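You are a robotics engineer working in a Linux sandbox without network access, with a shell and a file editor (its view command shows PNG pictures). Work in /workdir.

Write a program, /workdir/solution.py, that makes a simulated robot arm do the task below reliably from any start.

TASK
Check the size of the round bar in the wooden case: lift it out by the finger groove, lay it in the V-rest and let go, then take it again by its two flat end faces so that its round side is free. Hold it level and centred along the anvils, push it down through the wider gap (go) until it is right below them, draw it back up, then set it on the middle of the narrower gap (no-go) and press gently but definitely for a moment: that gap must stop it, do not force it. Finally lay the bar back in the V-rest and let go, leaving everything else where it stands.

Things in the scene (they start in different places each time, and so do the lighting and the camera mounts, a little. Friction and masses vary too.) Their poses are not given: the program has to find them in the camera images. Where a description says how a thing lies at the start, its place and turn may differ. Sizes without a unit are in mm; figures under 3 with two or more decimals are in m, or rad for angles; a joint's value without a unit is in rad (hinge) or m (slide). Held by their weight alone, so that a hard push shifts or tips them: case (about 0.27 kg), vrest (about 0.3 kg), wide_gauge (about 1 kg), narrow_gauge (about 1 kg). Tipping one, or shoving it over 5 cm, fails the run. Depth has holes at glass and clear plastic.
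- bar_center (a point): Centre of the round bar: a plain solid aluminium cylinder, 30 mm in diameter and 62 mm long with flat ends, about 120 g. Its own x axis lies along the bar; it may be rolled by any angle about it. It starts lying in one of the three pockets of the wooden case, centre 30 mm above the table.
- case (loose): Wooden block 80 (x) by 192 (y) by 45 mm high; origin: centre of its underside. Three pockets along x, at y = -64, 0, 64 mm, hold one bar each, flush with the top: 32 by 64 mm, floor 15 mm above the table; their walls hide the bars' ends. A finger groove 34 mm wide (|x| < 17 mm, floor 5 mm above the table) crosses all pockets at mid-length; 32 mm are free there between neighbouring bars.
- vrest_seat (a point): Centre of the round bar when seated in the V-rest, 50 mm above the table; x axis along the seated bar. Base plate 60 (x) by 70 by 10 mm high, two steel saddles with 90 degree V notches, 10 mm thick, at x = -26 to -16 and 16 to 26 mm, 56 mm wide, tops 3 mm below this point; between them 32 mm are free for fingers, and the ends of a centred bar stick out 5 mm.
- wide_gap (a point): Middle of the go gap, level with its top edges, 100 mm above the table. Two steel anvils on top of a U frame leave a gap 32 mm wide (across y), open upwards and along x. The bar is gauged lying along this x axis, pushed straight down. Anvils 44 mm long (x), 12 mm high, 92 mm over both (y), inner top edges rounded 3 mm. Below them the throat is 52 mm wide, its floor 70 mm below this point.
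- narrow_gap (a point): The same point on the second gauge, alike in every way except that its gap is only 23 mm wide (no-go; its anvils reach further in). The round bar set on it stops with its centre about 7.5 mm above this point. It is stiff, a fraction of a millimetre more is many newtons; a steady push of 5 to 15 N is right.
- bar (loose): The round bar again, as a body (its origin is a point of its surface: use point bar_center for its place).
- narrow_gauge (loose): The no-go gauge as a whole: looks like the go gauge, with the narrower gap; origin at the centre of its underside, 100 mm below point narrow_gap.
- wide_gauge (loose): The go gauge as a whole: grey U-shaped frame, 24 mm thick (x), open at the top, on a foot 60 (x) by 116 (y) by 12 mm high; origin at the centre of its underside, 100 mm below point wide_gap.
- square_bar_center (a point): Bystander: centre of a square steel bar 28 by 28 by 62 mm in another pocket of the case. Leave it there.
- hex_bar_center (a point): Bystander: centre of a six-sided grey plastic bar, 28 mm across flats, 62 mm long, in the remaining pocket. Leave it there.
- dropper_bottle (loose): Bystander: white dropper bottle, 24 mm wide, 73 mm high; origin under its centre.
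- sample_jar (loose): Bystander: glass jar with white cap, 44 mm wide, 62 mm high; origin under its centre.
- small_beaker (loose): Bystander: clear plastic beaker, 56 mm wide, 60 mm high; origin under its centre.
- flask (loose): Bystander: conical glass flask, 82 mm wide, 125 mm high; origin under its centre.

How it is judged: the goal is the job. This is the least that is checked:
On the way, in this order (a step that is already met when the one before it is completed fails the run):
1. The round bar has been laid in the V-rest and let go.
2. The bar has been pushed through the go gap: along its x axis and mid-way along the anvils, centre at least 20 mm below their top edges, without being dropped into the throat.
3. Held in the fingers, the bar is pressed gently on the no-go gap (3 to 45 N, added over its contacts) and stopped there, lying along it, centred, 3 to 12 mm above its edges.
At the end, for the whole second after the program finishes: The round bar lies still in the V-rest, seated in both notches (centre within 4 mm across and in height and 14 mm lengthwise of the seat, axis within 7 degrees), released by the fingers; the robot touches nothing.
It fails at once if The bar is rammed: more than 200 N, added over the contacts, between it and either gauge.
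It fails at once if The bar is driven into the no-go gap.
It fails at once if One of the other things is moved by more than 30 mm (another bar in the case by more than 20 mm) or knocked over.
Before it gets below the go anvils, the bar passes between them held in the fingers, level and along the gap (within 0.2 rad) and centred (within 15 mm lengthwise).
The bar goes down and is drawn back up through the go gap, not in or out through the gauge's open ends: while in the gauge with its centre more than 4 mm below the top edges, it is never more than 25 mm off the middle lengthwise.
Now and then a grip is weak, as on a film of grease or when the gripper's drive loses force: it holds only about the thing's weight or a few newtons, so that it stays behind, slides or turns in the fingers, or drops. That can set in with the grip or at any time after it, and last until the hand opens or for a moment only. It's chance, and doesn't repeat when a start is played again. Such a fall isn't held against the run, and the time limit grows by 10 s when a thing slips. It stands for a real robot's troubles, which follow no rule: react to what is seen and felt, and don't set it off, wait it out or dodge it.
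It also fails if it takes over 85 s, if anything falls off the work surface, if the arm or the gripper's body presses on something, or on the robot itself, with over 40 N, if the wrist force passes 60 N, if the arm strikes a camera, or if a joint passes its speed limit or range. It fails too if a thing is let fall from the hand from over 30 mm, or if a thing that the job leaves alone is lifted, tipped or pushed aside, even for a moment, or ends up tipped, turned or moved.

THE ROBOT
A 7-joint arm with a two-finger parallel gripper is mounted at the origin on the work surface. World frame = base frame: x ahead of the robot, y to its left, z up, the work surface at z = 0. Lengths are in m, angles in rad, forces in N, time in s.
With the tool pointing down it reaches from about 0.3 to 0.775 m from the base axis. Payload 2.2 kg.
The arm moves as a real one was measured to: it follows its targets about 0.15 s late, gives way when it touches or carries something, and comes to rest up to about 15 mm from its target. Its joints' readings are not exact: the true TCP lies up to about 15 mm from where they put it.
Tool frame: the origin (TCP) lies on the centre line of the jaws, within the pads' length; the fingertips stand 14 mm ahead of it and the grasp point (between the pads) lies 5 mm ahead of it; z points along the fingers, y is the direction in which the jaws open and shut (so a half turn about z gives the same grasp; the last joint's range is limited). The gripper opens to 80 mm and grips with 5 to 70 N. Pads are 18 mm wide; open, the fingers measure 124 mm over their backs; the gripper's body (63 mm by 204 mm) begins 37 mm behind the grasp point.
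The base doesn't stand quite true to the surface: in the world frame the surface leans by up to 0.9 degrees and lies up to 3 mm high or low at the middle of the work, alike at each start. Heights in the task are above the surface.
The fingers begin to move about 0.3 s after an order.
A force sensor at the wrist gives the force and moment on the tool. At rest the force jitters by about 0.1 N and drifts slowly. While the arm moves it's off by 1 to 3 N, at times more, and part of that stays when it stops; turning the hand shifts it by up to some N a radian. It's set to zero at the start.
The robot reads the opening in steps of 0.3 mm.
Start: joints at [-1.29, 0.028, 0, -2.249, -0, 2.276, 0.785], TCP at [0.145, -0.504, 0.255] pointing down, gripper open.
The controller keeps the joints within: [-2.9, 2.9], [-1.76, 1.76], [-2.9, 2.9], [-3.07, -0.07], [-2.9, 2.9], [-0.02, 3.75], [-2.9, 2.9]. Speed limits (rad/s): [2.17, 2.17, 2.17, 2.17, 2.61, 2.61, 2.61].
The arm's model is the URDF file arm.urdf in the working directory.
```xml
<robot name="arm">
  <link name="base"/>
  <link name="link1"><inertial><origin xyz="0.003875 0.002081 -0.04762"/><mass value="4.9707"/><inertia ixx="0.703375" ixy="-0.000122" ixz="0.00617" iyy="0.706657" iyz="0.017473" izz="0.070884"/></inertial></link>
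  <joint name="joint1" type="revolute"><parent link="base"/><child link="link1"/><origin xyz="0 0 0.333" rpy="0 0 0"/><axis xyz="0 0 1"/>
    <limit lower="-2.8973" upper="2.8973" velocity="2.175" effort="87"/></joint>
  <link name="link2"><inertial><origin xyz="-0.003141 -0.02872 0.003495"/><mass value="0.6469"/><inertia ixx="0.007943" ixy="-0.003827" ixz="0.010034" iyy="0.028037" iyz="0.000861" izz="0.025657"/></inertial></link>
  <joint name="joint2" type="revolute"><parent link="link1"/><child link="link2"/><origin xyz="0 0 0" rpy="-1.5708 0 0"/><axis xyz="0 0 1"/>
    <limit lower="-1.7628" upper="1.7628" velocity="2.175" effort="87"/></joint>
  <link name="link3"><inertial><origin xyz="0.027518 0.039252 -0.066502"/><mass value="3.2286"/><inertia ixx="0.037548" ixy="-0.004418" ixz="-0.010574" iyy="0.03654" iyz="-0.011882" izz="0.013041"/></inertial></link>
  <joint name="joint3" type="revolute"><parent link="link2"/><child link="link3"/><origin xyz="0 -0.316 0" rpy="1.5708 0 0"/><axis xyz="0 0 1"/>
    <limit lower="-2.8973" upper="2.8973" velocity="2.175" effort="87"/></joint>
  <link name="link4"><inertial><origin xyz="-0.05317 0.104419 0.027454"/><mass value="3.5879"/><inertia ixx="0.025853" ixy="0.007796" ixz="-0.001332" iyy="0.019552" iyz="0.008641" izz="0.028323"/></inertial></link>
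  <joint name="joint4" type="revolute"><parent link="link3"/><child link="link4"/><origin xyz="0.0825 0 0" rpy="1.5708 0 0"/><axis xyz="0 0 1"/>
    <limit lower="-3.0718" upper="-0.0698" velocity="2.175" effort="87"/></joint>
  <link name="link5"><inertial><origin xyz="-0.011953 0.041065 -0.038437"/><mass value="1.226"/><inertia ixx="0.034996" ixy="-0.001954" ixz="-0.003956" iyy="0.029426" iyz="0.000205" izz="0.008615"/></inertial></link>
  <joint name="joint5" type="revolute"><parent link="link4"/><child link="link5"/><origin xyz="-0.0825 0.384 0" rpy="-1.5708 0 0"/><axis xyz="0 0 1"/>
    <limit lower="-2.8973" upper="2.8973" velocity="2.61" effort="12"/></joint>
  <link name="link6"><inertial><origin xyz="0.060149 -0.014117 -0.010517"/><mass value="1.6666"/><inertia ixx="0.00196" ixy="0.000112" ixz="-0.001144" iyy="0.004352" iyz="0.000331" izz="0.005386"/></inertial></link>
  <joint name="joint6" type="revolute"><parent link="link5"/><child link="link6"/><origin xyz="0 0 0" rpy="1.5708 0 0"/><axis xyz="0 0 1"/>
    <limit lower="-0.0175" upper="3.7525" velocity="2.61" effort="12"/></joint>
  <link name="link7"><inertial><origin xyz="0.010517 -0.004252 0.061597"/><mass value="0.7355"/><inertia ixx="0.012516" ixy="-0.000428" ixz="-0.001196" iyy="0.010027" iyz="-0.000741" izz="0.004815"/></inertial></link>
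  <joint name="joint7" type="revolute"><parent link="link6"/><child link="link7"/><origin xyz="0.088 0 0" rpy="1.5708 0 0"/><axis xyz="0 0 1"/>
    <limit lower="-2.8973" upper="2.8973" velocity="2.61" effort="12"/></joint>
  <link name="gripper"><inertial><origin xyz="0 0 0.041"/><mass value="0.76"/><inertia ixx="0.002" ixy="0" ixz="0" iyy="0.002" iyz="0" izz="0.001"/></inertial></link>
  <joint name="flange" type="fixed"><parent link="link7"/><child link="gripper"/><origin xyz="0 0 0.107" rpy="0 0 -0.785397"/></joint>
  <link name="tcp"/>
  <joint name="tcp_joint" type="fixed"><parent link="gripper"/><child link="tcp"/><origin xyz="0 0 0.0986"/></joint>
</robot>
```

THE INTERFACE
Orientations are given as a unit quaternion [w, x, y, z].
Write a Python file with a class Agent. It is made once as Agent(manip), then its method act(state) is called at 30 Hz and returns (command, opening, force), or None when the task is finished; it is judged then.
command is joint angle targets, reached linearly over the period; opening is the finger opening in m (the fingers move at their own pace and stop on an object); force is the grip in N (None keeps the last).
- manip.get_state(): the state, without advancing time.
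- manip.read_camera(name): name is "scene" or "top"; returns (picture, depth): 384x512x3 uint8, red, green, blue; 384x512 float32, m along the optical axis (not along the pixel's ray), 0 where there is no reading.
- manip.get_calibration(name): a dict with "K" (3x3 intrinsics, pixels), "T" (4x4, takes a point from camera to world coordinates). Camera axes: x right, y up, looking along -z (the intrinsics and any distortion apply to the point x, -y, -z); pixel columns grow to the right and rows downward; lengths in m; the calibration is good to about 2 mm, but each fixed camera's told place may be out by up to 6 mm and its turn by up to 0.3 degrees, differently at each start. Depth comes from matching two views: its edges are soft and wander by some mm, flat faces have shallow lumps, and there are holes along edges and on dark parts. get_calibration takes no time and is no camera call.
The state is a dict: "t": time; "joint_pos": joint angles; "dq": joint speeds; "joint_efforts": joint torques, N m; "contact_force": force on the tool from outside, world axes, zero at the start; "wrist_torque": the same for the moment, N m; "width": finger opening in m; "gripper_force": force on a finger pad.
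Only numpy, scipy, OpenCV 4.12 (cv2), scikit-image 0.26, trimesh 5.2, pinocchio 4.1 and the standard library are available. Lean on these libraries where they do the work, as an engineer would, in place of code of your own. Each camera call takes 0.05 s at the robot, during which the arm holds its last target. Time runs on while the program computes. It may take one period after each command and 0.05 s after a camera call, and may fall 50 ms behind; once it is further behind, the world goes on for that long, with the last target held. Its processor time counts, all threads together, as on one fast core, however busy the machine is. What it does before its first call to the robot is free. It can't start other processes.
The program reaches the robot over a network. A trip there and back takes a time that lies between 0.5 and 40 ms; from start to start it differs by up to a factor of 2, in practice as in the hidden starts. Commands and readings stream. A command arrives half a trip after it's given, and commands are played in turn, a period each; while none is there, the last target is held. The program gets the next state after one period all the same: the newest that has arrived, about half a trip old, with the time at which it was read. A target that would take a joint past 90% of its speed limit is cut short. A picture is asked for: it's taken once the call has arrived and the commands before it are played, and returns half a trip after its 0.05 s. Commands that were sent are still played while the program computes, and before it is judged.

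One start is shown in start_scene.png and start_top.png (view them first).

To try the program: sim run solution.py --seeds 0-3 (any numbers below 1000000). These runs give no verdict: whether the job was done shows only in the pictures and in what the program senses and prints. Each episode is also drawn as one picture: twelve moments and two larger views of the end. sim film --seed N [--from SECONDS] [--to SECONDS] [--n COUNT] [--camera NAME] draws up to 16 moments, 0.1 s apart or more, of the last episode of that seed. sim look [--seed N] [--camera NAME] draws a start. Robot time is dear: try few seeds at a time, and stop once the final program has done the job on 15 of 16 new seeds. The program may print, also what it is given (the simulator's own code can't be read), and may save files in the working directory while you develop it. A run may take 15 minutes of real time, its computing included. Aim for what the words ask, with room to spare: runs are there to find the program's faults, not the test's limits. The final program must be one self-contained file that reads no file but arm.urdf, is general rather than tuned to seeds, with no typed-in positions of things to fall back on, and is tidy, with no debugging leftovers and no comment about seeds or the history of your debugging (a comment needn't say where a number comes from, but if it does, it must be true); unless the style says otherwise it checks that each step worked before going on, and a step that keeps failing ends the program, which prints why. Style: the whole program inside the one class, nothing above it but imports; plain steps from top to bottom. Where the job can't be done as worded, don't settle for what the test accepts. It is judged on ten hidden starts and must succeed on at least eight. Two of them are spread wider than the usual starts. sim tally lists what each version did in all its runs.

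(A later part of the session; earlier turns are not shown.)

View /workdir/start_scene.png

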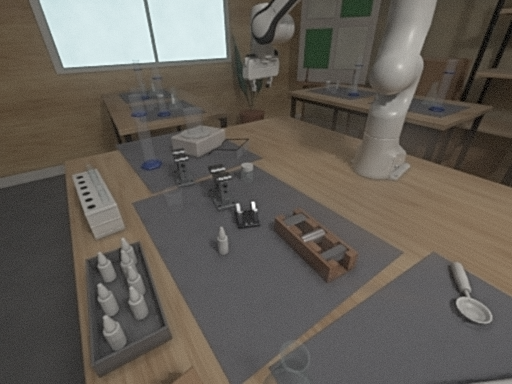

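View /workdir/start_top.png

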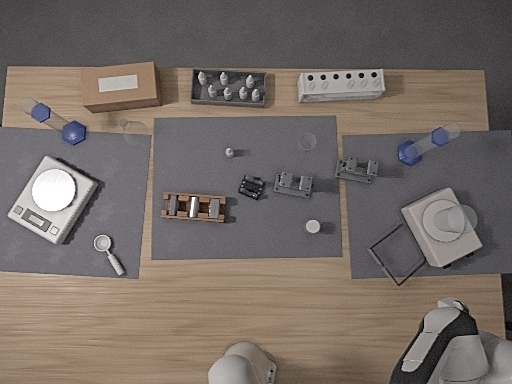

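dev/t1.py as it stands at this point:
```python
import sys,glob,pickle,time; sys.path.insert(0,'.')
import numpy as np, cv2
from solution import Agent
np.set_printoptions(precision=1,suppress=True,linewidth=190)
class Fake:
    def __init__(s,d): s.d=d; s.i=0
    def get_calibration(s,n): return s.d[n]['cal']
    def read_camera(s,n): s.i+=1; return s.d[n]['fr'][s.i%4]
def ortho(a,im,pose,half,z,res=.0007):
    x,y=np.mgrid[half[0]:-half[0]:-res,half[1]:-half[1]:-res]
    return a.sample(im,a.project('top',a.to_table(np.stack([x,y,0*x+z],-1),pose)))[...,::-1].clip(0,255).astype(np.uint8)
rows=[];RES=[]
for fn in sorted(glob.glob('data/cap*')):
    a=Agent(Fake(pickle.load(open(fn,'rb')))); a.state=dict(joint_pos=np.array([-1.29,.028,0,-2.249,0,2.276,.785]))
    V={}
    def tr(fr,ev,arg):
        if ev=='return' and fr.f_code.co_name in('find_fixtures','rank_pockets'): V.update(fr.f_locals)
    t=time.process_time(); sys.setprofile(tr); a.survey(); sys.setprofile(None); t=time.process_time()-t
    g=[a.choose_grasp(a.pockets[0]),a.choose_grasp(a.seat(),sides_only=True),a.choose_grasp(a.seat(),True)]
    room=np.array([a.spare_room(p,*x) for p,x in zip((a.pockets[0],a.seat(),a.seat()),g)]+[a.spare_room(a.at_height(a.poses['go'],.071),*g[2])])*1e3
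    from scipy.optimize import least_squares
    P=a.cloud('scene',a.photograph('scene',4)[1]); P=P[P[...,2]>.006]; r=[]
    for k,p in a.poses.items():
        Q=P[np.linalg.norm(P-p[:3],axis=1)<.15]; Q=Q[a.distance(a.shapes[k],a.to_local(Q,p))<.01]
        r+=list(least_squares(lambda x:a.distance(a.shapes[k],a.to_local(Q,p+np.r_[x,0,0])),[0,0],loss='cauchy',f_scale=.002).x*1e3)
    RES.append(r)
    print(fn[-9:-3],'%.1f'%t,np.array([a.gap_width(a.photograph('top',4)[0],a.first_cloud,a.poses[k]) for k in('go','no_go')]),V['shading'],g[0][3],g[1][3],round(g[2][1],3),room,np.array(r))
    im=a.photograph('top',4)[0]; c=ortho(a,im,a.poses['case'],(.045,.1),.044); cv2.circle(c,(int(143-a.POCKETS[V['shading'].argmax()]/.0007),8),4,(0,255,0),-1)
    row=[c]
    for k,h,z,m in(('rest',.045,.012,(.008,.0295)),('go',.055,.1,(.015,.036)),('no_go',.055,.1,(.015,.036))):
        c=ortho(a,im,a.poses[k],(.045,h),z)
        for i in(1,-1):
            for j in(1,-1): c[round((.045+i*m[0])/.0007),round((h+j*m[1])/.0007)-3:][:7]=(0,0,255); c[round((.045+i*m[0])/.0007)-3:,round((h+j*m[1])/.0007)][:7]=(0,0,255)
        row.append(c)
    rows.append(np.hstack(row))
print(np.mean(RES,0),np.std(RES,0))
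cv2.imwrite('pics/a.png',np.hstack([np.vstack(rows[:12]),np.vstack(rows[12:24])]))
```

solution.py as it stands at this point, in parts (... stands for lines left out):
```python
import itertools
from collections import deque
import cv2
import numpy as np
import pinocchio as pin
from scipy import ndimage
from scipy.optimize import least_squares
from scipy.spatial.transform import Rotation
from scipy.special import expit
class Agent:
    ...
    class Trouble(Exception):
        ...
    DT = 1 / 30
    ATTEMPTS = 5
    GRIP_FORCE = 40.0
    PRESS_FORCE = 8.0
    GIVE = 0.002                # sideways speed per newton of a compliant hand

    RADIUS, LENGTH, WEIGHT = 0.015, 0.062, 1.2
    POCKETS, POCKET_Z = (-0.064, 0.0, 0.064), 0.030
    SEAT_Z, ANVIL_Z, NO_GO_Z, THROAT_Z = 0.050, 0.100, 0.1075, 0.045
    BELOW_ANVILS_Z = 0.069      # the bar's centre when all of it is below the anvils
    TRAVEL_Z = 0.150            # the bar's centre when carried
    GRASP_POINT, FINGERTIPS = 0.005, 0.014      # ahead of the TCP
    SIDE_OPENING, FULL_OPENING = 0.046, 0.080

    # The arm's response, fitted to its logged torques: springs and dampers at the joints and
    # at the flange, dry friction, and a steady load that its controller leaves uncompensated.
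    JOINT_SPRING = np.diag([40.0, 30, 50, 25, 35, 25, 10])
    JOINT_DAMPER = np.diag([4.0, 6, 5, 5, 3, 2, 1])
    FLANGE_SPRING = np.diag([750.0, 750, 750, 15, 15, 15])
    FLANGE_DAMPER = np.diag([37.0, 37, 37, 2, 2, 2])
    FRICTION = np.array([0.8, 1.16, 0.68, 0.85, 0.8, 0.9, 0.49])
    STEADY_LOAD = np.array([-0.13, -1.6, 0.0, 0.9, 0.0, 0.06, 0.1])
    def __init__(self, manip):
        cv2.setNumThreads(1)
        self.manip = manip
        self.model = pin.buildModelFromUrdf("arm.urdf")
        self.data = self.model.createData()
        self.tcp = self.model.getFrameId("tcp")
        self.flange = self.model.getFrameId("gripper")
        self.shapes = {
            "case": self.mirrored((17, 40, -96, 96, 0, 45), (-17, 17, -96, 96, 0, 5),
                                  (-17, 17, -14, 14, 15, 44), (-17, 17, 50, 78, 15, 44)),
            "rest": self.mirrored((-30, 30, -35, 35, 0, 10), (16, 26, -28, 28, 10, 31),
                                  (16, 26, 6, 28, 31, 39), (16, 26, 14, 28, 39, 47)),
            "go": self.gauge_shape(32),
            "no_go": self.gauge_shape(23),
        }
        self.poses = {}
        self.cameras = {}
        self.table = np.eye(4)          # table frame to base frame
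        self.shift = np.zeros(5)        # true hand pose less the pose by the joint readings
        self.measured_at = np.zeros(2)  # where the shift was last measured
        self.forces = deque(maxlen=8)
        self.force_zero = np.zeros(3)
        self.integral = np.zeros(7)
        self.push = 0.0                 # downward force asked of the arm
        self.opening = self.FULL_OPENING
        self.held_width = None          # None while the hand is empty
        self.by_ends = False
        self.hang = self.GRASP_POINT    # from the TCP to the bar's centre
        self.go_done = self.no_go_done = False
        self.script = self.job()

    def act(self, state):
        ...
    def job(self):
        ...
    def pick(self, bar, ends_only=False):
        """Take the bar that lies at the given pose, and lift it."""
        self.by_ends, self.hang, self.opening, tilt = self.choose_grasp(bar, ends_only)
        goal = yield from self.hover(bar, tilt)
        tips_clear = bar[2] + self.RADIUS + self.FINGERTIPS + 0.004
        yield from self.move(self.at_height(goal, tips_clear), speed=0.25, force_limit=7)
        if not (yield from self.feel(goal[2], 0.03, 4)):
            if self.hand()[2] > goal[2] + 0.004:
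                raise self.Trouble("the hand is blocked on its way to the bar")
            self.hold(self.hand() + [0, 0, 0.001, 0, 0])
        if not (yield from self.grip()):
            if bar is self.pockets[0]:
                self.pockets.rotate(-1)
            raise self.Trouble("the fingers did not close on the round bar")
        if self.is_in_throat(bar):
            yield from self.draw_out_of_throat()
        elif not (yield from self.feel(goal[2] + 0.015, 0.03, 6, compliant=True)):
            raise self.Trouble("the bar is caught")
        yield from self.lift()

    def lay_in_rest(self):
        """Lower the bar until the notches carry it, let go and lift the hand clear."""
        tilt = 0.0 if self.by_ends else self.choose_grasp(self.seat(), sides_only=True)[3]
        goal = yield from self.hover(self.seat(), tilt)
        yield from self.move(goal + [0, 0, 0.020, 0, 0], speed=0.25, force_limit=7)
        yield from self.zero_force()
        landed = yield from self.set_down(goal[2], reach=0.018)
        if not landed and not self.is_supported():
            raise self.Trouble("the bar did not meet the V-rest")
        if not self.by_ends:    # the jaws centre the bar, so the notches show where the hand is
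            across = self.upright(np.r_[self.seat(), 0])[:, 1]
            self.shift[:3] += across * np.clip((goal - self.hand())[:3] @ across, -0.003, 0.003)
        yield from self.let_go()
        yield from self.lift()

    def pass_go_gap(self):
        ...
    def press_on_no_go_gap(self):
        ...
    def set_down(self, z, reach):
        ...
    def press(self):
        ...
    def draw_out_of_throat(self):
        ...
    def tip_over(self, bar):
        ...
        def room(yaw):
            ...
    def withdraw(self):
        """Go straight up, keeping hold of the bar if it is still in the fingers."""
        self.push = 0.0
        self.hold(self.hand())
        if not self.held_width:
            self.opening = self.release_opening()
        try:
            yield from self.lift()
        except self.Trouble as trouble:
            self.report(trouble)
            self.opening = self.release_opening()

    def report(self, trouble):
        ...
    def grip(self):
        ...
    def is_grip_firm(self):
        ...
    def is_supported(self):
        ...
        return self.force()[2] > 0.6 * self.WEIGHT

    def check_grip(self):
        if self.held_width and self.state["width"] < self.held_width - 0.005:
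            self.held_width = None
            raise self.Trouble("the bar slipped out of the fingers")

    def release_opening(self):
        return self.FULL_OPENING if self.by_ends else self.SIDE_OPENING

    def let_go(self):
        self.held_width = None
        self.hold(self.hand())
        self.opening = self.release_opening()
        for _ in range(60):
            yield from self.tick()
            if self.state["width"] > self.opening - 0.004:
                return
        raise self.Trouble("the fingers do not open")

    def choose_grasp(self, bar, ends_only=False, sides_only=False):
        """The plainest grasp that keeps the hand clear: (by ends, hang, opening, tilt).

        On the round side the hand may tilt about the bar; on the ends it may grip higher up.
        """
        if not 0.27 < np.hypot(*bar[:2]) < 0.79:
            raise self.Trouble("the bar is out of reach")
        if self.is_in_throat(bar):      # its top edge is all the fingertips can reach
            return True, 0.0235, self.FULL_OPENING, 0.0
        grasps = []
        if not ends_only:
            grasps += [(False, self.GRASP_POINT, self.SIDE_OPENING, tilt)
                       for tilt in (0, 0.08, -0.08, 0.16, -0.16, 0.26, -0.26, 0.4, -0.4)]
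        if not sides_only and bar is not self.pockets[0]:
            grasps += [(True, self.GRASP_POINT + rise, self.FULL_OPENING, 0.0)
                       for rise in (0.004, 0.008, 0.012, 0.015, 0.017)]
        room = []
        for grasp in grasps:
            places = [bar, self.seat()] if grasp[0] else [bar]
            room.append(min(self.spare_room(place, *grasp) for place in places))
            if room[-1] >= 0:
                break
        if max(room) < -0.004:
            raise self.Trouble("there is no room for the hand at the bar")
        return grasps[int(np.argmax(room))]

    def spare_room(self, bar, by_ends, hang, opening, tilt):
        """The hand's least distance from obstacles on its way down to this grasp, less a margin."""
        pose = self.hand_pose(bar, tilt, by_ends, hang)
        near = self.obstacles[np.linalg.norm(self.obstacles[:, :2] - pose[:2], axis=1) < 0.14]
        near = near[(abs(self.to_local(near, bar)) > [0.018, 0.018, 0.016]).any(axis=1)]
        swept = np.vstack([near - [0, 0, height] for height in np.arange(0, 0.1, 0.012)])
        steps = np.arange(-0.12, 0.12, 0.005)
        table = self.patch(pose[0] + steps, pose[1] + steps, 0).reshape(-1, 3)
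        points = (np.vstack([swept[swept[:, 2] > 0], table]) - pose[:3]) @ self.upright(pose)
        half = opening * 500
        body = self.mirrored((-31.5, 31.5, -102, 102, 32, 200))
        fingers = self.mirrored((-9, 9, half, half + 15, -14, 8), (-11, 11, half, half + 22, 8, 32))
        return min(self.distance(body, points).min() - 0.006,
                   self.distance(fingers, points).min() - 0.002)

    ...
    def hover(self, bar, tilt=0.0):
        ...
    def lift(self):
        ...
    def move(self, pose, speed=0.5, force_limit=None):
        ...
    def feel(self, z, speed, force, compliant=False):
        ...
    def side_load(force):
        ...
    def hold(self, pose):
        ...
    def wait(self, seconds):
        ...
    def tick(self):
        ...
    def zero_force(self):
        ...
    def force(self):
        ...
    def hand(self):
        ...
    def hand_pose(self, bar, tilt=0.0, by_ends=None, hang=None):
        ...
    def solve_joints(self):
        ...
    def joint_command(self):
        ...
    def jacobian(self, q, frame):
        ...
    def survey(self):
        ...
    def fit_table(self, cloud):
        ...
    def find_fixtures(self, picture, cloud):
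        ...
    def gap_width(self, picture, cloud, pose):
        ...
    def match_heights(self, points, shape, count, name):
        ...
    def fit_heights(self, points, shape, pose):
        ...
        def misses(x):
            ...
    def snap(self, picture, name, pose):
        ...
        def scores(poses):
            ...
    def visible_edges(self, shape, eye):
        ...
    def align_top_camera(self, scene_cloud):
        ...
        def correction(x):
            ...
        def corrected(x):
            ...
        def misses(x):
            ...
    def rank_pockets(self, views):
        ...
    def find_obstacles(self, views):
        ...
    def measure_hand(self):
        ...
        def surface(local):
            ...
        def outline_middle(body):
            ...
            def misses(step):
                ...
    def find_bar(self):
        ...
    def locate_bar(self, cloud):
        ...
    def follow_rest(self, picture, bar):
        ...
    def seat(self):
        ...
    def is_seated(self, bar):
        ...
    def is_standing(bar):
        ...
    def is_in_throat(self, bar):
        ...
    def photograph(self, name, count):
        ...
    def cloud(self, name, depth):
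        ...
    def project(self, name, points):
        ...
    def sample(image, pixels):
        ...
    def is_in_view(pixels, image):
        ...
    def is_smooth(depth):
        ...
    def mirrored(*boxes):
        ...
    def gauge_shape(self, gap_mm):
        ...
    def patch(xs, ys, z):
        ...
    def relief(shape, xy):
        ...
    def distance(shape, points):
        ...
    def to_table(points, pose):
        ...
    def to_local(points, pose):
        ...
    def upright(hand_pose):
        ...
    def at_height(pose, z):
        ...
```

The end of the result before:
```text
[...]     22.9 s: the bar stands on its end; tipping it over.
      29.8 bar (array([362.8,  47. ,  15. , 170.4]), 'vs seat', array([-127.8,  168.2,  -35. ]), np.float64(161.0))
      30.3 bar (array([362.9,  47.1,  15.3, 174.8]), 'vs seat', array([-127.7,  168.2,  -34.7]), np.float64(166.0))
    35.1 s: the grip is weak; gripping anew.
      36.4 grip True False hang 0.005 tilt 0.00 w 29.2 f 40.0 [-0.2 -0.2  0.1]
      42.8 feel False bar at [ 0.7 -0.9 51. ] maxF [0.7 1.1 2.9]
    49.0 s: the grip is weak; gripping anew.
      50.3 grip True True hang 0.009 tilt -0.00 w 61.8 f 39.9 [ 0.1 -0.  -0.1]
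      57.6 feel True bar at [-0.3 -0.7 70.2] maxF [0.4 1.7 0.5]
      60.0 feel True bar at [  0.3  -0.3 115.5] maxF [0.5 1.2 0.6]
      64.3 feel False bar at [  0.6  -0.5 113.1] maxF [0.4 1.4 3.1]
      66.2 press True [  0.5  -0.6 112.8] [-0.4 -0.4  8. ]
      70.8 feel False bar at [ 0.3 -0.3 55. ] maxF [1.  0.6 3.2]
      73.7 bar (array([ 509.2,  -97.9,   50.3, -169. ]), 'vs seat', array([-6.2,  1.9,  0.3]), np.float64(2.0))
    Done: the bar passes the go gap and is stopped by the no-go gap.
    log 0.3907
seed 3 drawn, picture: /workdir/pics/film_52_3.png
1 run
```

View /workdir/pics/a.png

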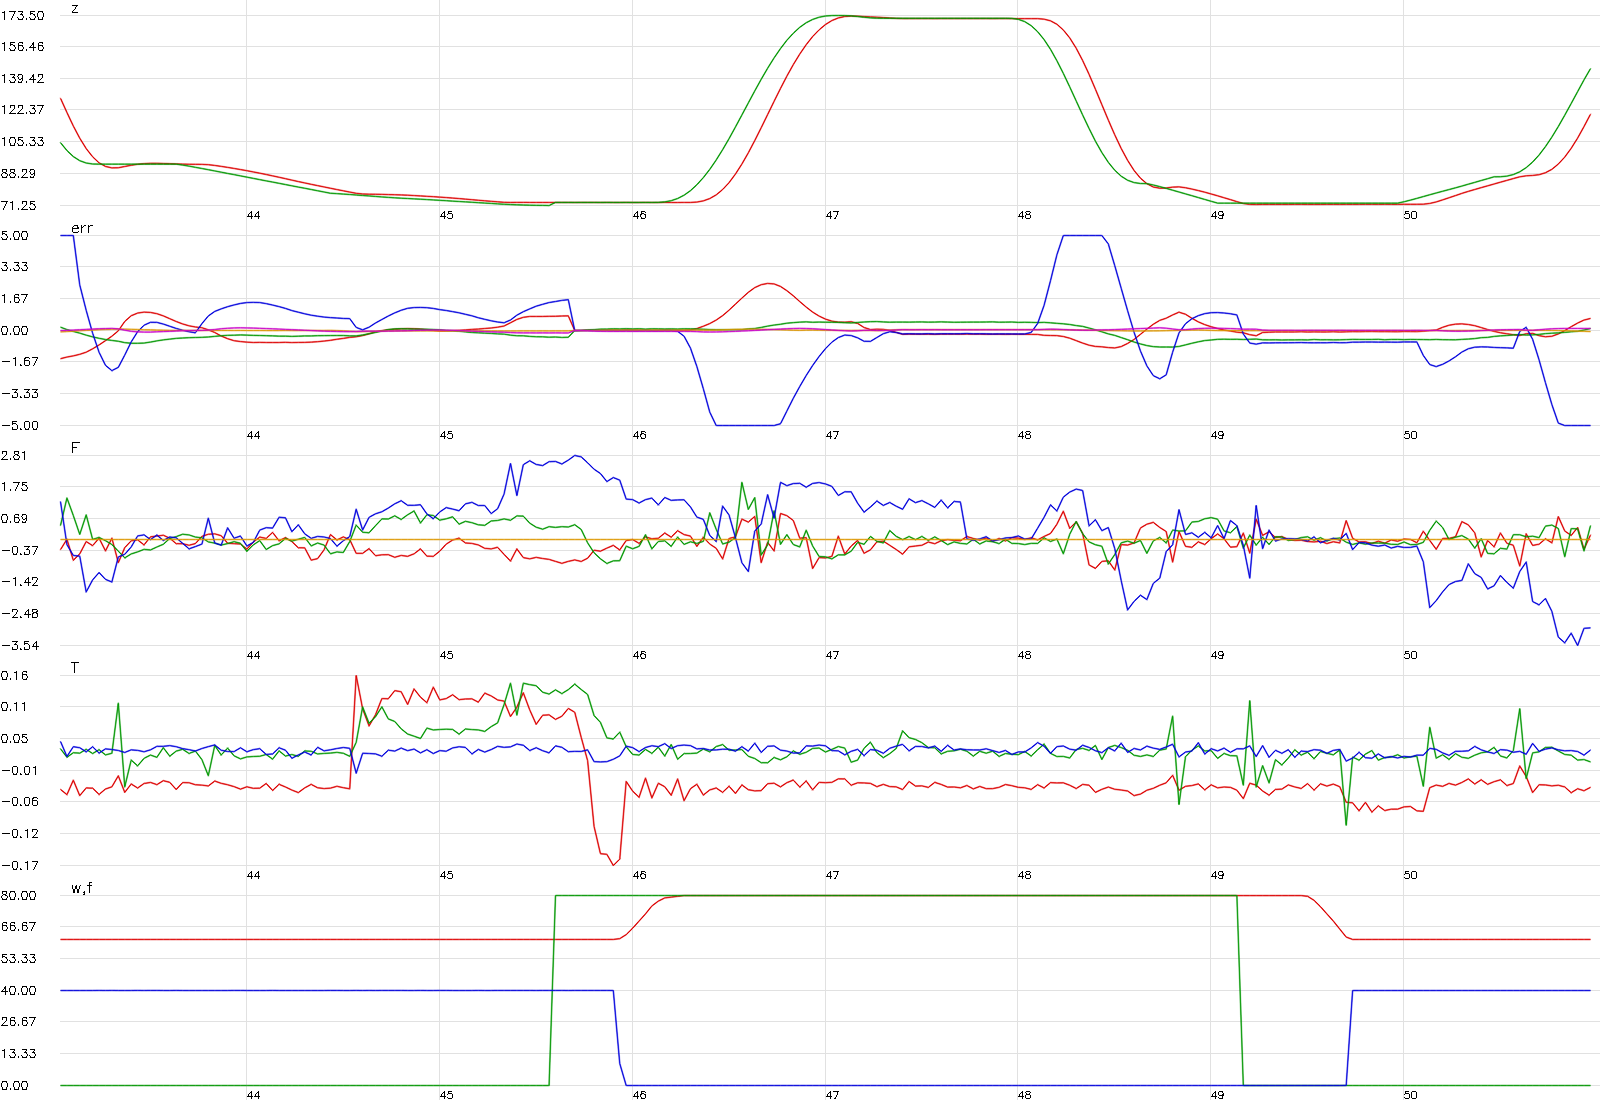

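```bash
cd /workdir; python - <<'E'
s=open('solution.py').read()
def rep(a,b):
    global s
    assert s.count(a)==1,a
    s=s.replace(a,b)
def between(a,b,new):
    global s
    i=s.index(a); j=s.index(b,i); s=s[:i]+new+s[j:]
between('    def choose_grasp','    def spare_room','''    def choose_grasp(self, bar, ends_only):
        """The plainest grasp that keeps the hand clear: (by ends, hang, tilt).

        The hand's body is long, so beside tall things it tilts about the bar or grips higher up.
        """
        if not 0.27 < np.hypot(*bar[:2]) < 0.79:
            raise self.Trouble("the bar is out of reach")
        if self.is_in_throat(bar):      # the fingertips reach only the top of its ends
            return True, 0.0235, 0.0
        grasps = []
        if not ends_only:
            grasps += [(False, self.GRASP_POINT + rise, tilt)
                       for rise in (0, 0.004) for tilt in self.TILTS]
        if bar is not self.pockets[0]:
            grasps += [(True, self.GRASP_POINT + rise, 0.0)
                       for rise in (0.004, 0.008, 0.012, 0.015, 0.017)]
        return self.first_with_room(bar, grasps)

    def first_with_room(self, bar, grasps):
        """The first grasp with the full margin, or else the roomiest one."""
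        room = []
        for grasp in grasps:
            by_ends = grasp[0]      # such a grasp cannot tilt, so it must suit the V-rest too
            places = [bar, self.seat()] if by_ends else [bar]
            room.append(min(self.spare_room(place, *grasp) for place in places))
            if room[-1] >= 0:
                break
        if max(room) < -0.005:
            raise self.Trouble("there is no room for the hand")
        return grasps[int(np.argmax(room))]

''')
rep('def spare_room(self, bar, by_ends, hang, opening, tilt):','def spare_room(self, bar, by_ends, hang, tilt):')
rep('        half = opening * 500\n','        half = 500 * self.OPENINGS[by_ends]\n')
rep('''        self.by_ends, self.hang, self.opening, tilt = self.choose_grasp(bar, ends_only)
''','''        self.by_ends, self.hang, tilt = self.choose_grasp(bar, ends_only)
        self.opening = self.OPENINGS[self.by_ends]
''')
rep('''        tilt = 0.0 if self.by_ends else self.choose_grasp(self.seat(), sides_only=True)[3]
''','''        tilt = 0.0
        if not self.by_ends:
            tilted = [(False, self.hang, angle) for angle in self.TILTS]
            tilt = self.first_with_room(self.seat(), tilted)[2]
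''')
rep('''    def release_opening(self):
        return self.FULL_OPENING if self.by_ends else self.SIDE_OPENING

''','')
s=s.replace('self.release_opening()','self.OPENINGS[self.by_ends]')
rep('''    SIDE_OPENING, FULL_OPENING = 0.046, 0.080
''','''    OPENINGS = {False: 0.046, True: 0.080}      # for the round side, and for the ends
    TILTS = (0, 0.08, -0.08, 0.16, -0.16, 0.26, -0.26, 0.4, -0.4)
''')
rep('self.opening = self.FULL_OPENING','self.opening = self.OPENINGS[True]')
rep('TRAVEL_Z = 0.150','TRAVEL_Z = 0.155')
open('solution.py','w').write(s)
t=open('dev/t1.py').read()
t=t.replace("g=[a.choose_grasp(a.pockets[0]),a.choose_grasp(a.seat(),sides_only=True),a.choose_grasp(a.seat(),True)]","g=[a.choose_grasp(a.pockets[0],False),a.first_with_room(a.seat(),[(False,.005,x) for x in a.TILTS]),a.choose_grasp(a.seat(),True)]").replace("g[0][3],g[1][3]","g[0][1:],g[1][2]")
open('dev/t1.py','w').write(t)
E
python dev/t1.py | cut -c1-95 | sed -n '7,14p'; awk 'length>100{print FILENAME": "FNR": "length}' solution.py; cat solution.py
```

```text
.38588 2.0 [34.2 23.9] [3.6 7.2 3.1] (0.005, 0) 0 0.009 [ 3.   5.  12.9  6. ] [ 0.   0.4  1.  -
.38691 2.1 [34.  24.8] [3.5 5.1 1.3] (0.005, 0) -0.26 0.009 [ 3.   5.  12.9  6. ] [-0.1  0.1  1
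.38830 2.1 [32.  24.2] [1.6 3.7 7.3] (0.005, 0) 0 0.009 [ 3.   2.3 12.9  6. ] [ 0.3 -0.3  0.1 -
.38896 2.1 [32.6 25.4] [4.  7.3 1.7] (0.005, 0) 0 0.009 [ 3.   5.  12.9  6. ] [-0.1 -0.2  0.8 -
.39743 2.0 [35.3 24.4] [2.4 1.8 7. ] (0.005, 0) 0 0.009 [ 3.   5.  12.9  6. ] [-0.3  1.  -0.1 -
.39814 2.1 [33.4 25.4] [3.8 7.2 1.6] (0.005, 0) 0 0.022 [ 3.   5.  -2.  16.7] [ 0.3  0.1  1.1 -
.39862 2.1 [33.  25.7] [7.4 4.7 2.1] (0.009000000000000001, -0.16) 0 0.009 [ 0.1  5.  12.9  6. 
.39984 2.1 [32.8 24.2] [3.1 7.3 1.8] (0.005, 0) 0 0.022 [ 3.   5.  -2.  16.7] [ 0.3  0.8  0.  -
solution.py: 196: 101
solution.py: 627: 101
solution.py: 635: 104
solution.py: 639: 102
solution.py: 729: 103
solution.py: 874: 103
solution.py: 926: 104
import itertools
from collections import deque

import cv2
import numpy as np
import pinocchio as pin
from scipy import ndimage
from scipy.optimize import least_squares
from scipy.spatial.transform import Rotation
from scipy.special import expit


class Agent:
    """Gauges the round bar: case, V-rest, go gap, no-go gap, V-rest.

    Places are in the table frame, whose plane z = 0 is the work surface. A pose is
    (x, y, z, yaw). A hand pose is that of the TCP with the fingers down, followed by a tilt
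    about the tool's x axis. A shape is an array of boxes, each as three (low, high) pairs.
    The steps are generators that yield once per control period.
    """

    class Trouble(Exception):
        """A step did not work; the message says why."""

    DT = 1 / 30
    ATTEMPTS = 5
    GRIP_FORCE = 40.0
    PRESS_FORCE = 8.0
    GIVE = 0.002                # sideways speed per newton of a compliant hand

    RADIUS, LENGTH, WEIGHT = 0.015, 0.062, 1.2
    POCKETS, POCKET_Z = (-0.064, 0.0, 0.064), 0.030
    SEAT_Z, ANVIL_Z, NO_GO_Z, THROAT_Z = 0.050, 0.100, 0.1075, 0.045
    BELOW_ANVILS_Z = 0.069      # the bar's centre when all of it is below the anvils
    TRAVEL_Z = 0.155            # the bar's centre when carried
    GRASP_POINT, FINGERTIPS = 0.005, 0.014      # ahead of the TCP
    OPENINGS = {False: 0.046, True: 0.080}      # for the round side, and for the ends
    TILTS = (0, 0.08, -0.08, 0.16, -0.16, 0.26, -0.26, 0.4, -0.4)

    # The arm's response, fitted to its logged torques: springs and dampers at the joints and
    # at the flange, dry friction, and a steady load that its controller leaves uncompensated.
    JOINT_SPRING = np.diag([40.0, 30, 50, 25, 35, 25, 10])
    JOINT_DAMPER = np.diag([4.0, 6, 5, 5, 3, 2, 1])
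    FLANGE_SPRING = np.diag([750.0, 750, 750, 15, 15, 15])
    FLANGE_DAMPER = np.diag([37.0, 37, 37, 2, 2, 2])
    FRICTION = np.array([0.8, 1.16, 0.68, 0.85, 0.8, 0.9, 0.49])
    STEADY_LOAD = np.array([-0.13, -1.6, 0.0, 0.9, 0.0, 0.06, 0.1])

    def __init__(self, manip):
        cv2.setNumThreads(1)
        self.manip = manip
        self.model = pin.buildModelFromUrdf("arm.urdf")
        self.data = self.model.createData()
        self.tcp = self.model.getFrameId("tcp")
        self.flange = self.model.getFrameId("gripper")
        self.shapes = {
            "case": self.mirrored((17, 40, -96, 96, 0, 45), (-17, 17, -96, 96, 0, 5),
                                  (-17, 17, -14, 14, 15, 44), (-17, 17, 50, 78, 15, 44)),
            "rest": self.mirrored((-30, 30, -35, 35, 0, 10), (16, 26, -28, 28, 10, 31),
                                  (16, 26, 6, 28, 31, 39), (16, 26, 14, 28, 39, 47)),
            "go": self.gauge_shape(32),
            "no_go": self.gauge_shape(23),
        }
        self.poses = {}
        self.cameras = {}
        self.table = np.eye(4)          # table frame to base frame
        self.shift = np.zeros(5)        # true hand pose less the pose by the joint readings
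        self.measured_at = np.zeros(2)  # where the shift was last measured
        self.forces = deque(maxlen=8)
        self.force_zero = np.zeros(3)
        self.integral = np.zeros(7)
        self.push = 0.0                 # downward force asked of the arm
        self.opening = self.OPENINGS[True]
        self.held_width = None          # None while the hand is empty
        self.by_ends = False
        self.hang = self.GRASP_POINT    # from the TCP to the bar's centre
        self.go_done = self.no_go_done = False
        self.script = self.job()

    def act(self, state):
        self.state = state
        self.forces.append(state["contact_force"])
        try:
            next(self.script)
        except StopIteration:
            return None
        except self.Trouble as trouble:
            print(f"Stopped: {trouble}.")
            return None
        return self.joint_command(), self.opening, self.GRIP_FORCE

    # ------------------------------------------------------------------ the job

    def job(self):
        """Do the steps in order. After trouble, get the bar back to the V-rest and go on."""
        self.survey()
        bar = self.pockets[0]
        for _ in range(self.ATTEMPTS):
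            try:
                if not self.held_width:
                    if bar is None:
                        bar = yield from self.find_bar()
                    if self.is_standing(bar):
                        yield from self.tip_over(bar)
                        bar = None
                        continue
                    if not self.is_seated(bar):
                        yield from self.pick(bar)
                if self.held_width:
                    yield from self.lay_in_rest()
                if not self.no_go_done:
                    yield from self.pick(self.seat(), ends_only=True)
                    if not self.go_done:
                        yield from self.pass_go_gap()
                    yield from self.press_on_no_go_gap()
                    yield from self.lay_in_rest()
                bar = yield from self.find_bar()
                if self.is_seated(bar):
                    print("Done: the bar passes the go gap and is stopped by the no-go gap.")
                    return
                self.report("the bar is not seated in the V-rest")
            except self.Trouble as trouble:
                self.report(trouble)
                bar = None
                yield from self.withdraw()
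        raise self.Trouble(f"the job went wrong {self.ATTEMPTS} times")

    def pick(self, bar, ends_only=False):
        """Take the bar that lies at the given pose, and lift it."""
        self.by_ends, self.hang, tilt = self.choose_grasp(bar, ends_only)
        self.opening = self.OPENINGS[self.by_ends]
        goal = yield from self.hover(bar, tilt)
        tips_clear = bar[2] + self.RADIUS + self.FINGERTIPS + 0.004
        yield from self.move(self.at_height(goal, tips_clear), speed=0.25, force_limit=7)
        if not (yield from self.feel(goal[2], 0.03, 4)):
            if self.hand()[2] > goal[2] + 0.004:
                raise self.Trouble("the hand is blocked on its way to the bar")
            self.hold(self.hand() + [0, 0, 0.001, 0, 0])
        if not (yield from self.grip()):
            if bar is self.pockets[0]:
                self.pockets.rotate(-1)
            raise self.Trouble("the fingers did not close on the round bar")
        if self.is_in_throat(bar):
            yield from self.draw_out_of_throat()
        elif not (yield from self.feel(goal[2] + 0.015, 0.03, 6, compliant=True)):
            raise self.Trouble("the bar is caught")
        yield from self.lift()

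    def lay_in_rest(self):
        """Lower the bar until the notches carry it, let go and lift the hand clear."""
        tilt = 0.0
        if not self.by_ends:
            tilted = [(False, self.hang, angle) for angle in self.TILTS]
            tilt = self.first_with_room(self.seat(), tilted)[2]
        goal = yield from self.hover(self.seat(), tilt)
        yield from self.move(goal + [0, 0, 0.020, 0, 0], speed=0.25, force_limit=7)
        yield from self.zero_force()
        landed = yield from self.set_down(goal[2], reach=0.018)
        if not landed and not self.is_supported():
            raise self.Trouble("the bar did not meet the V-rest")
        if not self.by_ends:    # the jaws centre the bar, so the notches show where the hand is
            across = self.upright(np.r_[self.seat(), 0])[:, 1]
            self.shift[:3] += across * np.clip((goal - self.hand())[:3] @ across, -0.003, 0.003)
        yield from self.let_go()
        yield from self.lift()

    def pass_go_gap(self):
        """Push the bar down through the go gap until it is below the anvils, and draw it up."""
        below = yield from self.hover(self.at_height(self.poses["go"], self.BELOW_ANVILS_Z))
        above = self.at_height(below, self.ANVIL_Z + 0.018 + self.hang)
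        yield from self.move(above, speed=0.1, force_limit=7)
        yield from self.zero_force()
        if not self.is_grip_firm():
            raise self.Trouble("the grip is too weak to gauge with")
        yield from self.feel(below[2], 0.016, 4, compliant=True)
        yield from self.wait(0.4)
        through = self.hand()[2] < below[2] + 0.002
        drawn_up = yield from self.feel(above[2], 0.024, 4, compliant=True)
        if not (through and drawn_up):
            raise self.Trouble("the bar sticks in the go gap")
        self.go_done = True
        yield from self.lift()

    def press_on_no_go_gap(self):
        """Set the bar on the no-go gap and press; take a new grip there if it slides."""
        stop = yield from self.hover(self.at_height(self.poses["no_go"], self.NO_GO_Z))
        for _ in range(3):
            yield from self.move(stop + [0, 0, 0.016, 0, 0], speed=0.1, force_limit=7)
            yield from self.zero_force()
            landed = yield from self.set_down(stop[2], reach=0.006)
            if landed and (yield from self.press()):
                self.no_go_done = True
                yield from self.lift()
                return
            if not self.is_supported():
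                self.go_done = False    # if it sits too high in the fingers, it fell short there too
                raise self.Trouble("the bar did not meet the no-go gap")
            self.report("the bar slides in the fingers; gripping it anew")
            yield from self.let_go()
            yield from self.move(self.at_height(self.hand(), stop[2]))
            if not (yield from self.grip()):
                raise self.Trouble("the fingers did not close on the bar's ends")
        raise self.Trouble("the grip does not hold the bar against the no-go gap")

    def set_down(self, z, reach):
        """Lower the bar onto something expected at hand height z. True if it lands there."""
        if not (yield from self.feel(z + 0.004, 0.02, 3, compliant=True)):
            return True
        return not (yield from self.feel(z - reach, 0.008, 3, compliant=True))

    def press(self):
        """Press steadily for a second. True if the bar stayed put under the full force."""
        self.hold(self.hand())
        start_z = self.hand()[2]
        self.push = 2.0
        steady = 0.0
        for _ in range(round(4 / self.DT)):
            force = self.force()
            self.push += np.clip(2.5 * (self.PRESS_FORCE - force[2]), -8, 8) * self.DT
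            self.push = min(self.push, 1.7 * self.PRESS_FORCE)
            self.target[:2] += self.GIVE * self.side_load(force) * self.DT
            steady = steady + self.DT if -2 < force[2] - self.PRESS_FORCE < 5 else 0.0
            if steady > 1.0 or self.hand()[2] < start_z - 0.004:
                break
            yield from self.tick()
        self.push = 0.0
        return steady > 1.0

    def draw_out_of_throat(self):
        """Bring a bar that was picked off the throat's floor back up through the go gap."""
        gauge = self.poses["go"]
        under = self.hand_pose(self.at_height(gauge, self.THROAT_Z + 0.012))
        yield from self.move(self.at_height(self.hand(), under[2]))
        yield from self.move(under)
        yield from self.zero_force()
        if not (yield from self.feel(self.ANVIL_Z + 0.02 + self.hang, 0.018, 4, compliant=True)):
            raise self.Trouble("the bar sticks under the go anvils")

    def tip_over(self, bar):
        """Nudge the top of a bar that has landed on its end, towards the most room."""
        self.report("the bar stands on its end; tipping it over")

        def room(yaw):
            line = self.to_table(np.outer([-0.03, 0.04, 0.07], [1, 0, 0]), np.r_[bar[:3], yaw])
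            return np.linalg.norm(self.obstacles[:, None, :2] - line[:, :2], axis=-1).min()

        yaw = max(np.arange(12) * np.pi / 6, key=room)
        ahead = np.array([np.cos(yaw), np.sin(yaw), 0, 0, 0])
        self.by_ends, self.hang, self.opening = False, self.FINGERTIPS, 0.0
        top = yield from self.hover(np.r_[bar[:2], self.LENGTH, yaw])
        start = top - 0.031 * ahead - [0, 0, 0.008, 0, 0]
        yield from self.move(self.at_height(start, self.hand()[2]))
        yield from self.move(start, speed=0.2, force_limit=7)
        # The near edge rises as the bar tips; a level push would only slide it along.
        yield from self.move(top - 0.010 * ahead + [0, 0, 0.002, 0, 0], speed=0.08, force_limit=7)
        yield from self.move(top + 0.012 * ahead + [0, 0, 0.002, 0, 0], speed=0.08, force_limit=7)
        yield from self.lift()

    def withdraw(self):
        """Go straight up, keeping hold of the bar if it is still in the fingers."""
        self.push = 0.0
        self.hold(self.hand())
        if not self.held_width:
            self.opening = self.OPENINGS[self.by_ends]
        try:
            yield from self.lift()
        except self.Trouble as trouble:
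            self.report(trouble)
            self.opening = self.OPENINGS[self.by_ends]

    def report(self, trouble):
        print(f"{self.state['t']:.1f} s: {trouble}.")

    # ------------------------------------------------------------------ the fingers

    def grip(self):
        """Close the fingers firmly. True if what they hold has the round bar's size."""
        width = self.LENGTH if self.by_ends else 2 * self.RADIUS
        yield from self.wait(0.1)
        for _ in range(3):
            self.opening = 0.0
            yield from self.zero_force()
            for _ in range(round(1 / self.DT)):
                if self.state["gripper_force"] > 1:
                    break
                yield
            yield from self.wait(0.25)
            if not -0.0017 < self.state["width"] - width < 0.0007:
                yield from self.let_go()
                return False
            if self.is_grip_firm():
                self.held_width = self.state["width"]
                return True
            self.report("the grip is weak; gripping anew")
            yield from self.let_go()
        raise self.Trouble("the grip stays weak")

    def is_grip_firm(self):
        return self.state["gripper_force"] > 0.5 * self.GRIP_FORCE
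< truncated lines 315-662 >
...rray(list(itertools.product(steps, steps, [0], 12 * steps)))
            pose = poses[scores(poses).argmax()]
        return pose

    def visible_edges(self, shape, eye):
        """Points along short pieces of a shape's edges, and which of them the eye can see."""
        pieces = []
        for box, axis in itertools.product(shape, range(3)):
            others = [i for i in range(3) if i != axis]
            count = max(1, round(np.ptp(box[axis]) / 0.03))
            for corner in itertools.product(*box[others]):
                line = np.zeros((6 * count, 3))
                line[:, others] = corner
                line[:, axis] = np.linspace(box[axis, 0] + 0.002, box[axis, 1] - 0.002, len(line))
                pieces += list(line.reshape(count, 6, 3))
        pieces = np.array(pieces)
        start = pieces[:, :, None, :, None]
        crossings = (shape + [0.0002, -0.0002] - start) / (eye[:, None] - start)
        enter, leave = crossings.min(axis=-1).max(axis=-1), crossings.max(axis=-1).min(axis=-1)
        return pieces, ~((enter < leave) & (leave > 0)).any(axis=-1)

    def align_top_camera(self, scene_cloud):
        """Shift, turn and scale what the top camera saw, to agree with the scene camera."""
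        points = scene_cloud[scene_cloud[..., 2] > 0.006]
        middle = np.mean(list(self.poses.values()), axis=0)[:2]
        near = {}
        for name, pose in self.poses.items():
            local = self.to_local(points, pose)
            around = np.flatnonzero(np.linalg.norm(local, axis=1) < 0.15)
            around = around[self.distance(self.shapes[name], local[around]) < 0.018]
            near[name] = points[around[::1 + len(around) // 900]]

        def correction(x):
            frame = np.eye(4)
            frame[:2, :2] = (1 + x[3]) * Rotation.from_euler("z", x[2]).as_matrix()[:2, :2]
            frame[:2, 3] = x[:2] + middle - frame[:2, :2] @ middle
            return frame

        def corrected(x):
            return {name: np.r_[(correction(x) @ np.r_[pose[:3], 1])[:3], pose[3] + x[2]]
                    for name, pose in self.poses.items()}

        def misses(x):
            return np.concatenate([self.distance(self.shapes[name], self.to_local(near[name], pose))
                                   for name, pose in corrected(x).items()])

        x = np.zeros(4)
        for scale in (0.008, 0.002):
            x = least_squares(misses, x, loss="cauchy", f_scale=scale, ftol=1e-5).x
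        self.poses = corrected(x)
        self.cameras["top"]["T"] = correction(x) @ self.cameras["top"]["T"]

    def rank_pockets(self, views):
        """The three bars' poses, the likeliest round one first.

        The round bar's top is shaded from side to side; the others' tops are flat and even.
        """
        case = self.poses["case"]
        pockets = [np.r_[self.to_table(np.r_[0, y, self.POCKET_Z], case), case[3]]
                   for y in self.POCKETS]
        strip = self.patch(np.linspace(-0.022, 0.022, 15), np.linspace(-0.0055, 0.0055, 9), 0.014)
        shading = np.zeros(len(pockets))
        for name, (picture, _) in views.items():
            strips = [self.project(name, self.to_table(strip, pocket)) for pocket in pockets]
            if self.is_in_view(np.array(strips), picture):
                for i, pixels in enumerate(strips):
                    profile = np.median(self.sample(picture, pixels).mean(axis=-1), axis=0)
                    shading[i] += np.log(profile.std() + 1)
        return deque(pockets[i] for i in np.argsort(-shading))

    def find_obstacles(self, views):
        """Points on everything that the hand must not touch, glass included."""
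        loose = np.vstack([self.cloud(name, depth)[self.is_smooth(depth)]
                           for name, (_, depth) in views.items()])
        reach = np.hypot(loose[:, 0], loose[:, 1])
        loose = loose[(loose[:, 2] > 0.015) & (loose[:, 2] < 0.2) & (reach > 0.2) & (reach < 0.9)]
        fixtures = []
        for name, pose in self.poses.items():
            shape = self.shapes[name]
            half = shape[:, :2, 1].max(axis=0) + 0.012
            loose = loose[(abs(self.to_local(loose, pose)[:, :2]) > half).any(axis=1)]
            for x, y, z in shape:
                top = self.patch(np.linspace(*x, 8), np.linspace(*y, int(np.ptp(y) / 0.005) + 2), z[1])
                fixtures.append(self.to_table(top.reshape(-1, 3), pose))

        # Glass stands on the table, and leaves holes in the depth of both cameras.
        grid = np.moveaxis(np.mgrid[0.2:0.9:0.007, -0.7:0.7:0.007, 0.02:0.13:0.02], 0, -1)
        glass = np.ones(grid.shape[:-1], bool)
        for name, (_, depth) in views.items():
            holes = ndimage.binary_opening(ndimage.binary_fill_holes(np.isnan(depth)), iterations=2)
            pixels = np.round(self.project(name, grid)).astype(int)
            glass &= holes[pixels[..., 1].clip(0, len(holes) - 1),
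                           pixels[..., 0].clip(0, len(holes.T) - 1)]
        glass = grid[np.logical_and.accumulate(glass, axis=-1)]
        blur = [0, 0, 0.008]        # depth rounds off thin tips
        return np.vstack([*fixtures, loose + blur, glass])

    def measure_hand(self):
        """Fit the hand's body and the wrist to the scene camera's depth, and update self.shift."""
        told = self.hand()[:4]
        cloud = self.cloud("scene", self.photograph("scene", 2)[1])
        points = cloud[(abs(cloud - told[:3] - [0, 0, 0.08]) < [0.14, 0.14, 0.08]).all(axis=-1)]
        eye = self.cameras["scene"]["T"][:2, 3]
        sight = told[:2] - eye
        corners = np.array(list(itertools.product((0.017, -0.017), (0.0985, -0.0985), (0.053,))))
        whole = self.is_in_view(self.project("scene", self.to_table(1.15 * corners, told)), cloud)

        def surface(local):
            x, y, z = local.T
            u, v = abs(x) - 0.0146, abs(y) - 0.0959 + 0.095 * (z - 0.055)
            body = np.hypot(u.clip(0), v.clip(0)) + np.maximum(u, v).clip(None, 0) - 0.003
            return np.where(z < 0.09, body, np.hypot(x, y) - 0.0442)

        def outline_middle(body):
            rays = body[:, :2] - eye
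            side = rays @ [-sight[1], sight[0]] / (rays @ sight) * np.linalg.norm(sight)
            return (side.min() + side.max()) / 2

        pose = told.copy()
        for tolerance in (0.02, 0.006):
            local = self.to_local(points, pose)
            x, y, z = local.T
            near = abs(surface(local)) < tolerance
            rounded = (abs(y) > 0.08) & (abs(x) > 0.011) & (tolerance < 0.01)
            body = near & (abs(z - 0.055) < 0.013)
            wrist = near & (abs(z - 0.136) < 0.014) & (y > -0.01)
            if body.sum() < 60:
                raise self.Trouble("the scene camera does not see the hand")
            faces = points[body & ~rounded | wrist]
            middle = outline_middle(points[body])

            def misses(step):
                moved = pose + np.insert(step, 2, 0)
                miss = surface(self.to_local(faces, moved))
                miss *= 6 / np.sqrt(len(miss) * (1 + (miss / 0.002) ** 2))
                return np.r_[miss, whole * (outline_middle(self.to_table(corners, moved)) - middle)]

            pose += np.insert(least_squares(misses, np.zeros(3), x_scale=[1, 1, 10]).x, 2, 0)
            x, y, z = self.to_local(points, pose).T
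            side = (abs(abs(x) - 0.0176) < 0.004) & (abs(y) < 0.085) & (abs(z - 0.035) < 0.025)
            if side.sum() > 100:    # its points spread evenly from the lower edge up to 0.06
                pose[2] += 2 * z[side].mean() - 0.06 - 0.036
        if np.linalg.norm(pose[:3] - told[:3]) > 0.03:
            raise self.Trouble("the hand is not where its joints say")
        self.shift[:4] += pose - told

    def find_bar(self):
        """Take the arm out of the top camera's way, and find the bar once it lies still."""
        for side in (1, -1) if self.target[1] > 0 else (-1, 1):
            bearing = 0.9 * side
            yaw = self.target[3] + bearing - np.arctan2(self.target[1], self.target[0])
            yield from self.move(np.r_[0.3 * np.cos(bearing), 0.3 * np.sin(bearing), 0.22, yaw, 0])
            earlier = None
            for _ in range(12):
                picture, depth = self.photograph("top", 3)
                bar = self.locate_bar(self.cloud("top", depth))
                if bar is None:
                    break
                if bar is self.pockets[0] or self.is_seated(bar):
                    return bar
                if earlier is not None and np.linalg.norm(bar[:2] - earlier[:2]) < 0.0025:
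                    self.follow_rest(picture, bar)
                    return bar
                earlier = bar
                yield from self.wait(0.3)
        raise self.Trouble("cannot find the bar lying still")

    def locate_bar(self, cloud):
        """The bar's pose, from where the heights have risen since the start, or None.

        A bar that stands on its end has NaN for its yaw.
        """
        rise = cloud[..., 2] - self.first_cloud[..., 2]
        arm = ndimage.binary_dilation(cloud[..., 2] > 0.15, iterations=4)
        nearby = np.hypot(cloud[..., 0], cloud[..., 1]) < 0.85
        labels, count = ndimage.label((rise > 0.012) & (cloud[..., 2] > 0.012) & nearby & ~arm)
        areas = np.bincount(labels.ravel(), minlength=count + 2)[1:]
        if areas.max() > 60:
            points = cloud[labels == 1 + areas.argmax()]
            top = np.percentile(points[:, 2], 85) + 0.002
            points = points[points[:, 2] > top - 0.016, :2]
            spread, axes = np.linalg.eigh(np.cov(points.T))
            if spread[1] < 0.011 ** 2 and abs(top - self.LENGTH) < 0.006:
                return np.r_[points.mean(axis=0), self.LENGTH / 2, np.nan]
            yaw = np.arctan2(axes[1, 1], axes[0, 1])
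            bar = np.r_[points.mean(axis=0), max(top - self.RADIUS, self.RADIUS), yaw]
            if self.is_in_throat(bar):      # half hidden, but the gauge fixes its height and yaw
                bar[2:] = self.THROAT_Z, self.poses["go"][3]
            return bar
        pocket = abs(self.to_local(self.first_cloud, self.pockets[0])) < [0.015, 0.008, 0.03]
        still_there = abs(np.nanmedian(rise[pocket.all(axis=-1)])) < 0.006
        return self.pockets[0] if still_there else None

    def follow_rest(self, picture, bar):
        """The V-rest is light: look whether the falling bar has shifted it."""
        rest = self.poses["rest"]
        if np.linalg.norm(bar[:2] - rest[:2]) > 0.04:
            seen = self.snap(picture, "rest", rest)
            if np.linalg.norm(seen[:2] - rest[:2]) > 0.003:
                self.poses["rest"] = seen

    def seat(self):
        return self.at_height(self.poses["rest"], self.SEAT_Z)

    def is_seated(self, bar):
        offset = self.to_local(bar[:3], self.seat())
        askew = abs(np.sin(bar[3] - self.seat()[3]))
        return (abs(offset) < [0.010, 0.007, 0.007]).all() and askew < 0.25

    @staticmethod
    def is_standing(bar):
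        return np.isnan(bar[3])

    def is_in_throat(self, bar):
        offset = self.to_local(bar[:3], self.at_height(self.poses["go"], self.THROAT_Z))
        return (abs(offset) < [0.015, 0.02, 0.02]).all()

    def photograph(self, name, count):
        """The mean of several pictures and depths; the depth is NaN where none has a reading."""
        pictures, depths = zip(*(self.manip.read_camera(name) for _ in range(count)))
        readings = np.count_nonzero(depths, axis=0)
        depth = np.sum(depths, axis=0) / np.where(readings, readings, np.nan)
        return np.mean(pictures, axis=0, dtype=np.float32), depth

    def cloud(self, name, depth):
        k, frame = self.cameras[name]["K"], self.cameras[name]["T"]
        row, column = np.indices(depth.shape)
        rays = np.dstack([(column - k[0, 2]) / k[0, 0], (k[1, 2] - row) / k[1, 1], -np.ones_like(row)])
        return (rays * depth[..., None]) @ frame[:3, :3].T + frame[:3, 3]

    def project(self, name, points):
        k, frame = self.cameras[name]["K"], self.cameras[name]["T"]
        x, y, z = np.moveaxis((points - frame[:3, 3]) @ np.linalg.inv(frame[:3, :3]).T, -1, 0)
        return np.stack([k[0, 2] - k[0, 0] * x / z, k[1, 2] + k[1, 1] * y / z], axis=-1)

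    @staticmethod
    def sample(image, pixels):
        return cv2.remap(image, pixels.astype(np.float32), None, cv2.INTER_CUBIC)

    @staticmethod
    def is_in_view(pixels, image):
        return bool(((pixels > 2) & (pixels < np.array(image.shape[1::-1]) - 3)).all())

    @staticmethod
    def is_smooth(depth):
        """False where the depth is missing or smeared across an edge."""
        return np.hypot(*np.gradient(depth)) < 0.012

    # ------------------------------------------------------------------ geometry

    @staticmethod
    def mirrored(*boxes):
        """A shape from boxes (x0, x1, y0, y1, z0, z1) in mm and their mirror images in x and y."""
        return np.array(sorted({(x, y, (z0, z1)) for x0, x1, y0, y1, z0, z1 in boxes
                                for x in ((x0, x1), (-x1, -x0))
                                for y in ((y0, y1), (-y1, -y0))})) / 1000

    def gauge_shape(self, gap_mm):
        return self.mirrored((-30, 30, -58, 58, 0, 12), (-12, 12, -26, 26, 12, 30),
                             (-12, 12, 26, 46, 12, 88), (-22, 22, gap_mm / 2, 46, 88, 100))

    @staticmethod
    def patch(xs, ys, z):
        """A level grid of points."""
        return np.stack(np.broadcast_arrays(xs[:, None], ys, z), axis=-1)

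    @staticmethod
    def relief(shape, xy):
        """A shape's height over the given places, with edges as soft as the depth camera's."""
        height = 0.0
        for box in shape[np.argsort(shape[:, 2, 1])]:
            cover = expit((xy - box[:2, 0]) / 0.002) - expit((xy - box[:2, 1]) / 0.002)
            height = height + (box[2, 1] - height) * cover.prod(axis=-1)
        return height

    @staticmethod
    def distance(shape, points):
        """Each point's distance from a shape, negative inside it."""
        beyond = abs(points[:, None] - shape.mean(axis=2)) - np.ptp(shape, axis=2) / 2
        return (np.linalg.norm(beyond.clip(0), axis=-1) + beyond.max(axis=-1).clip(None, 0)).min(axis=1)

    @staticmethod
    def to_table(points, pose):
        cos, sin = np.cos(pose[..., 3]), np.sin(pose[..., 3])
        x, y, z = np.moveaxis(points, -1, 0)
        return np.stack([pose[..., 0] + cos * x - sin * y, pose[..., 1] + sin * x + cos * y,
                         pose[..., 2] + z], axis=-1)

    @staticmethod
    def to_local(points, pose):
        return (points - pose[:3]) @ Rotation.from_euler("z", pose[3]).as_matrix()

    @staticmethod
    def upright(hand_pose):
        """The hand's axes, with z pointing from the fingers back to the wrist."""
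        return Rotation.from_euler("ZX", hand_pose[3:]).as_matrix()

    @staticmethod
    def at_height(pose, z):
        return np.r_[pose[:2], z, pose[3:]]
```

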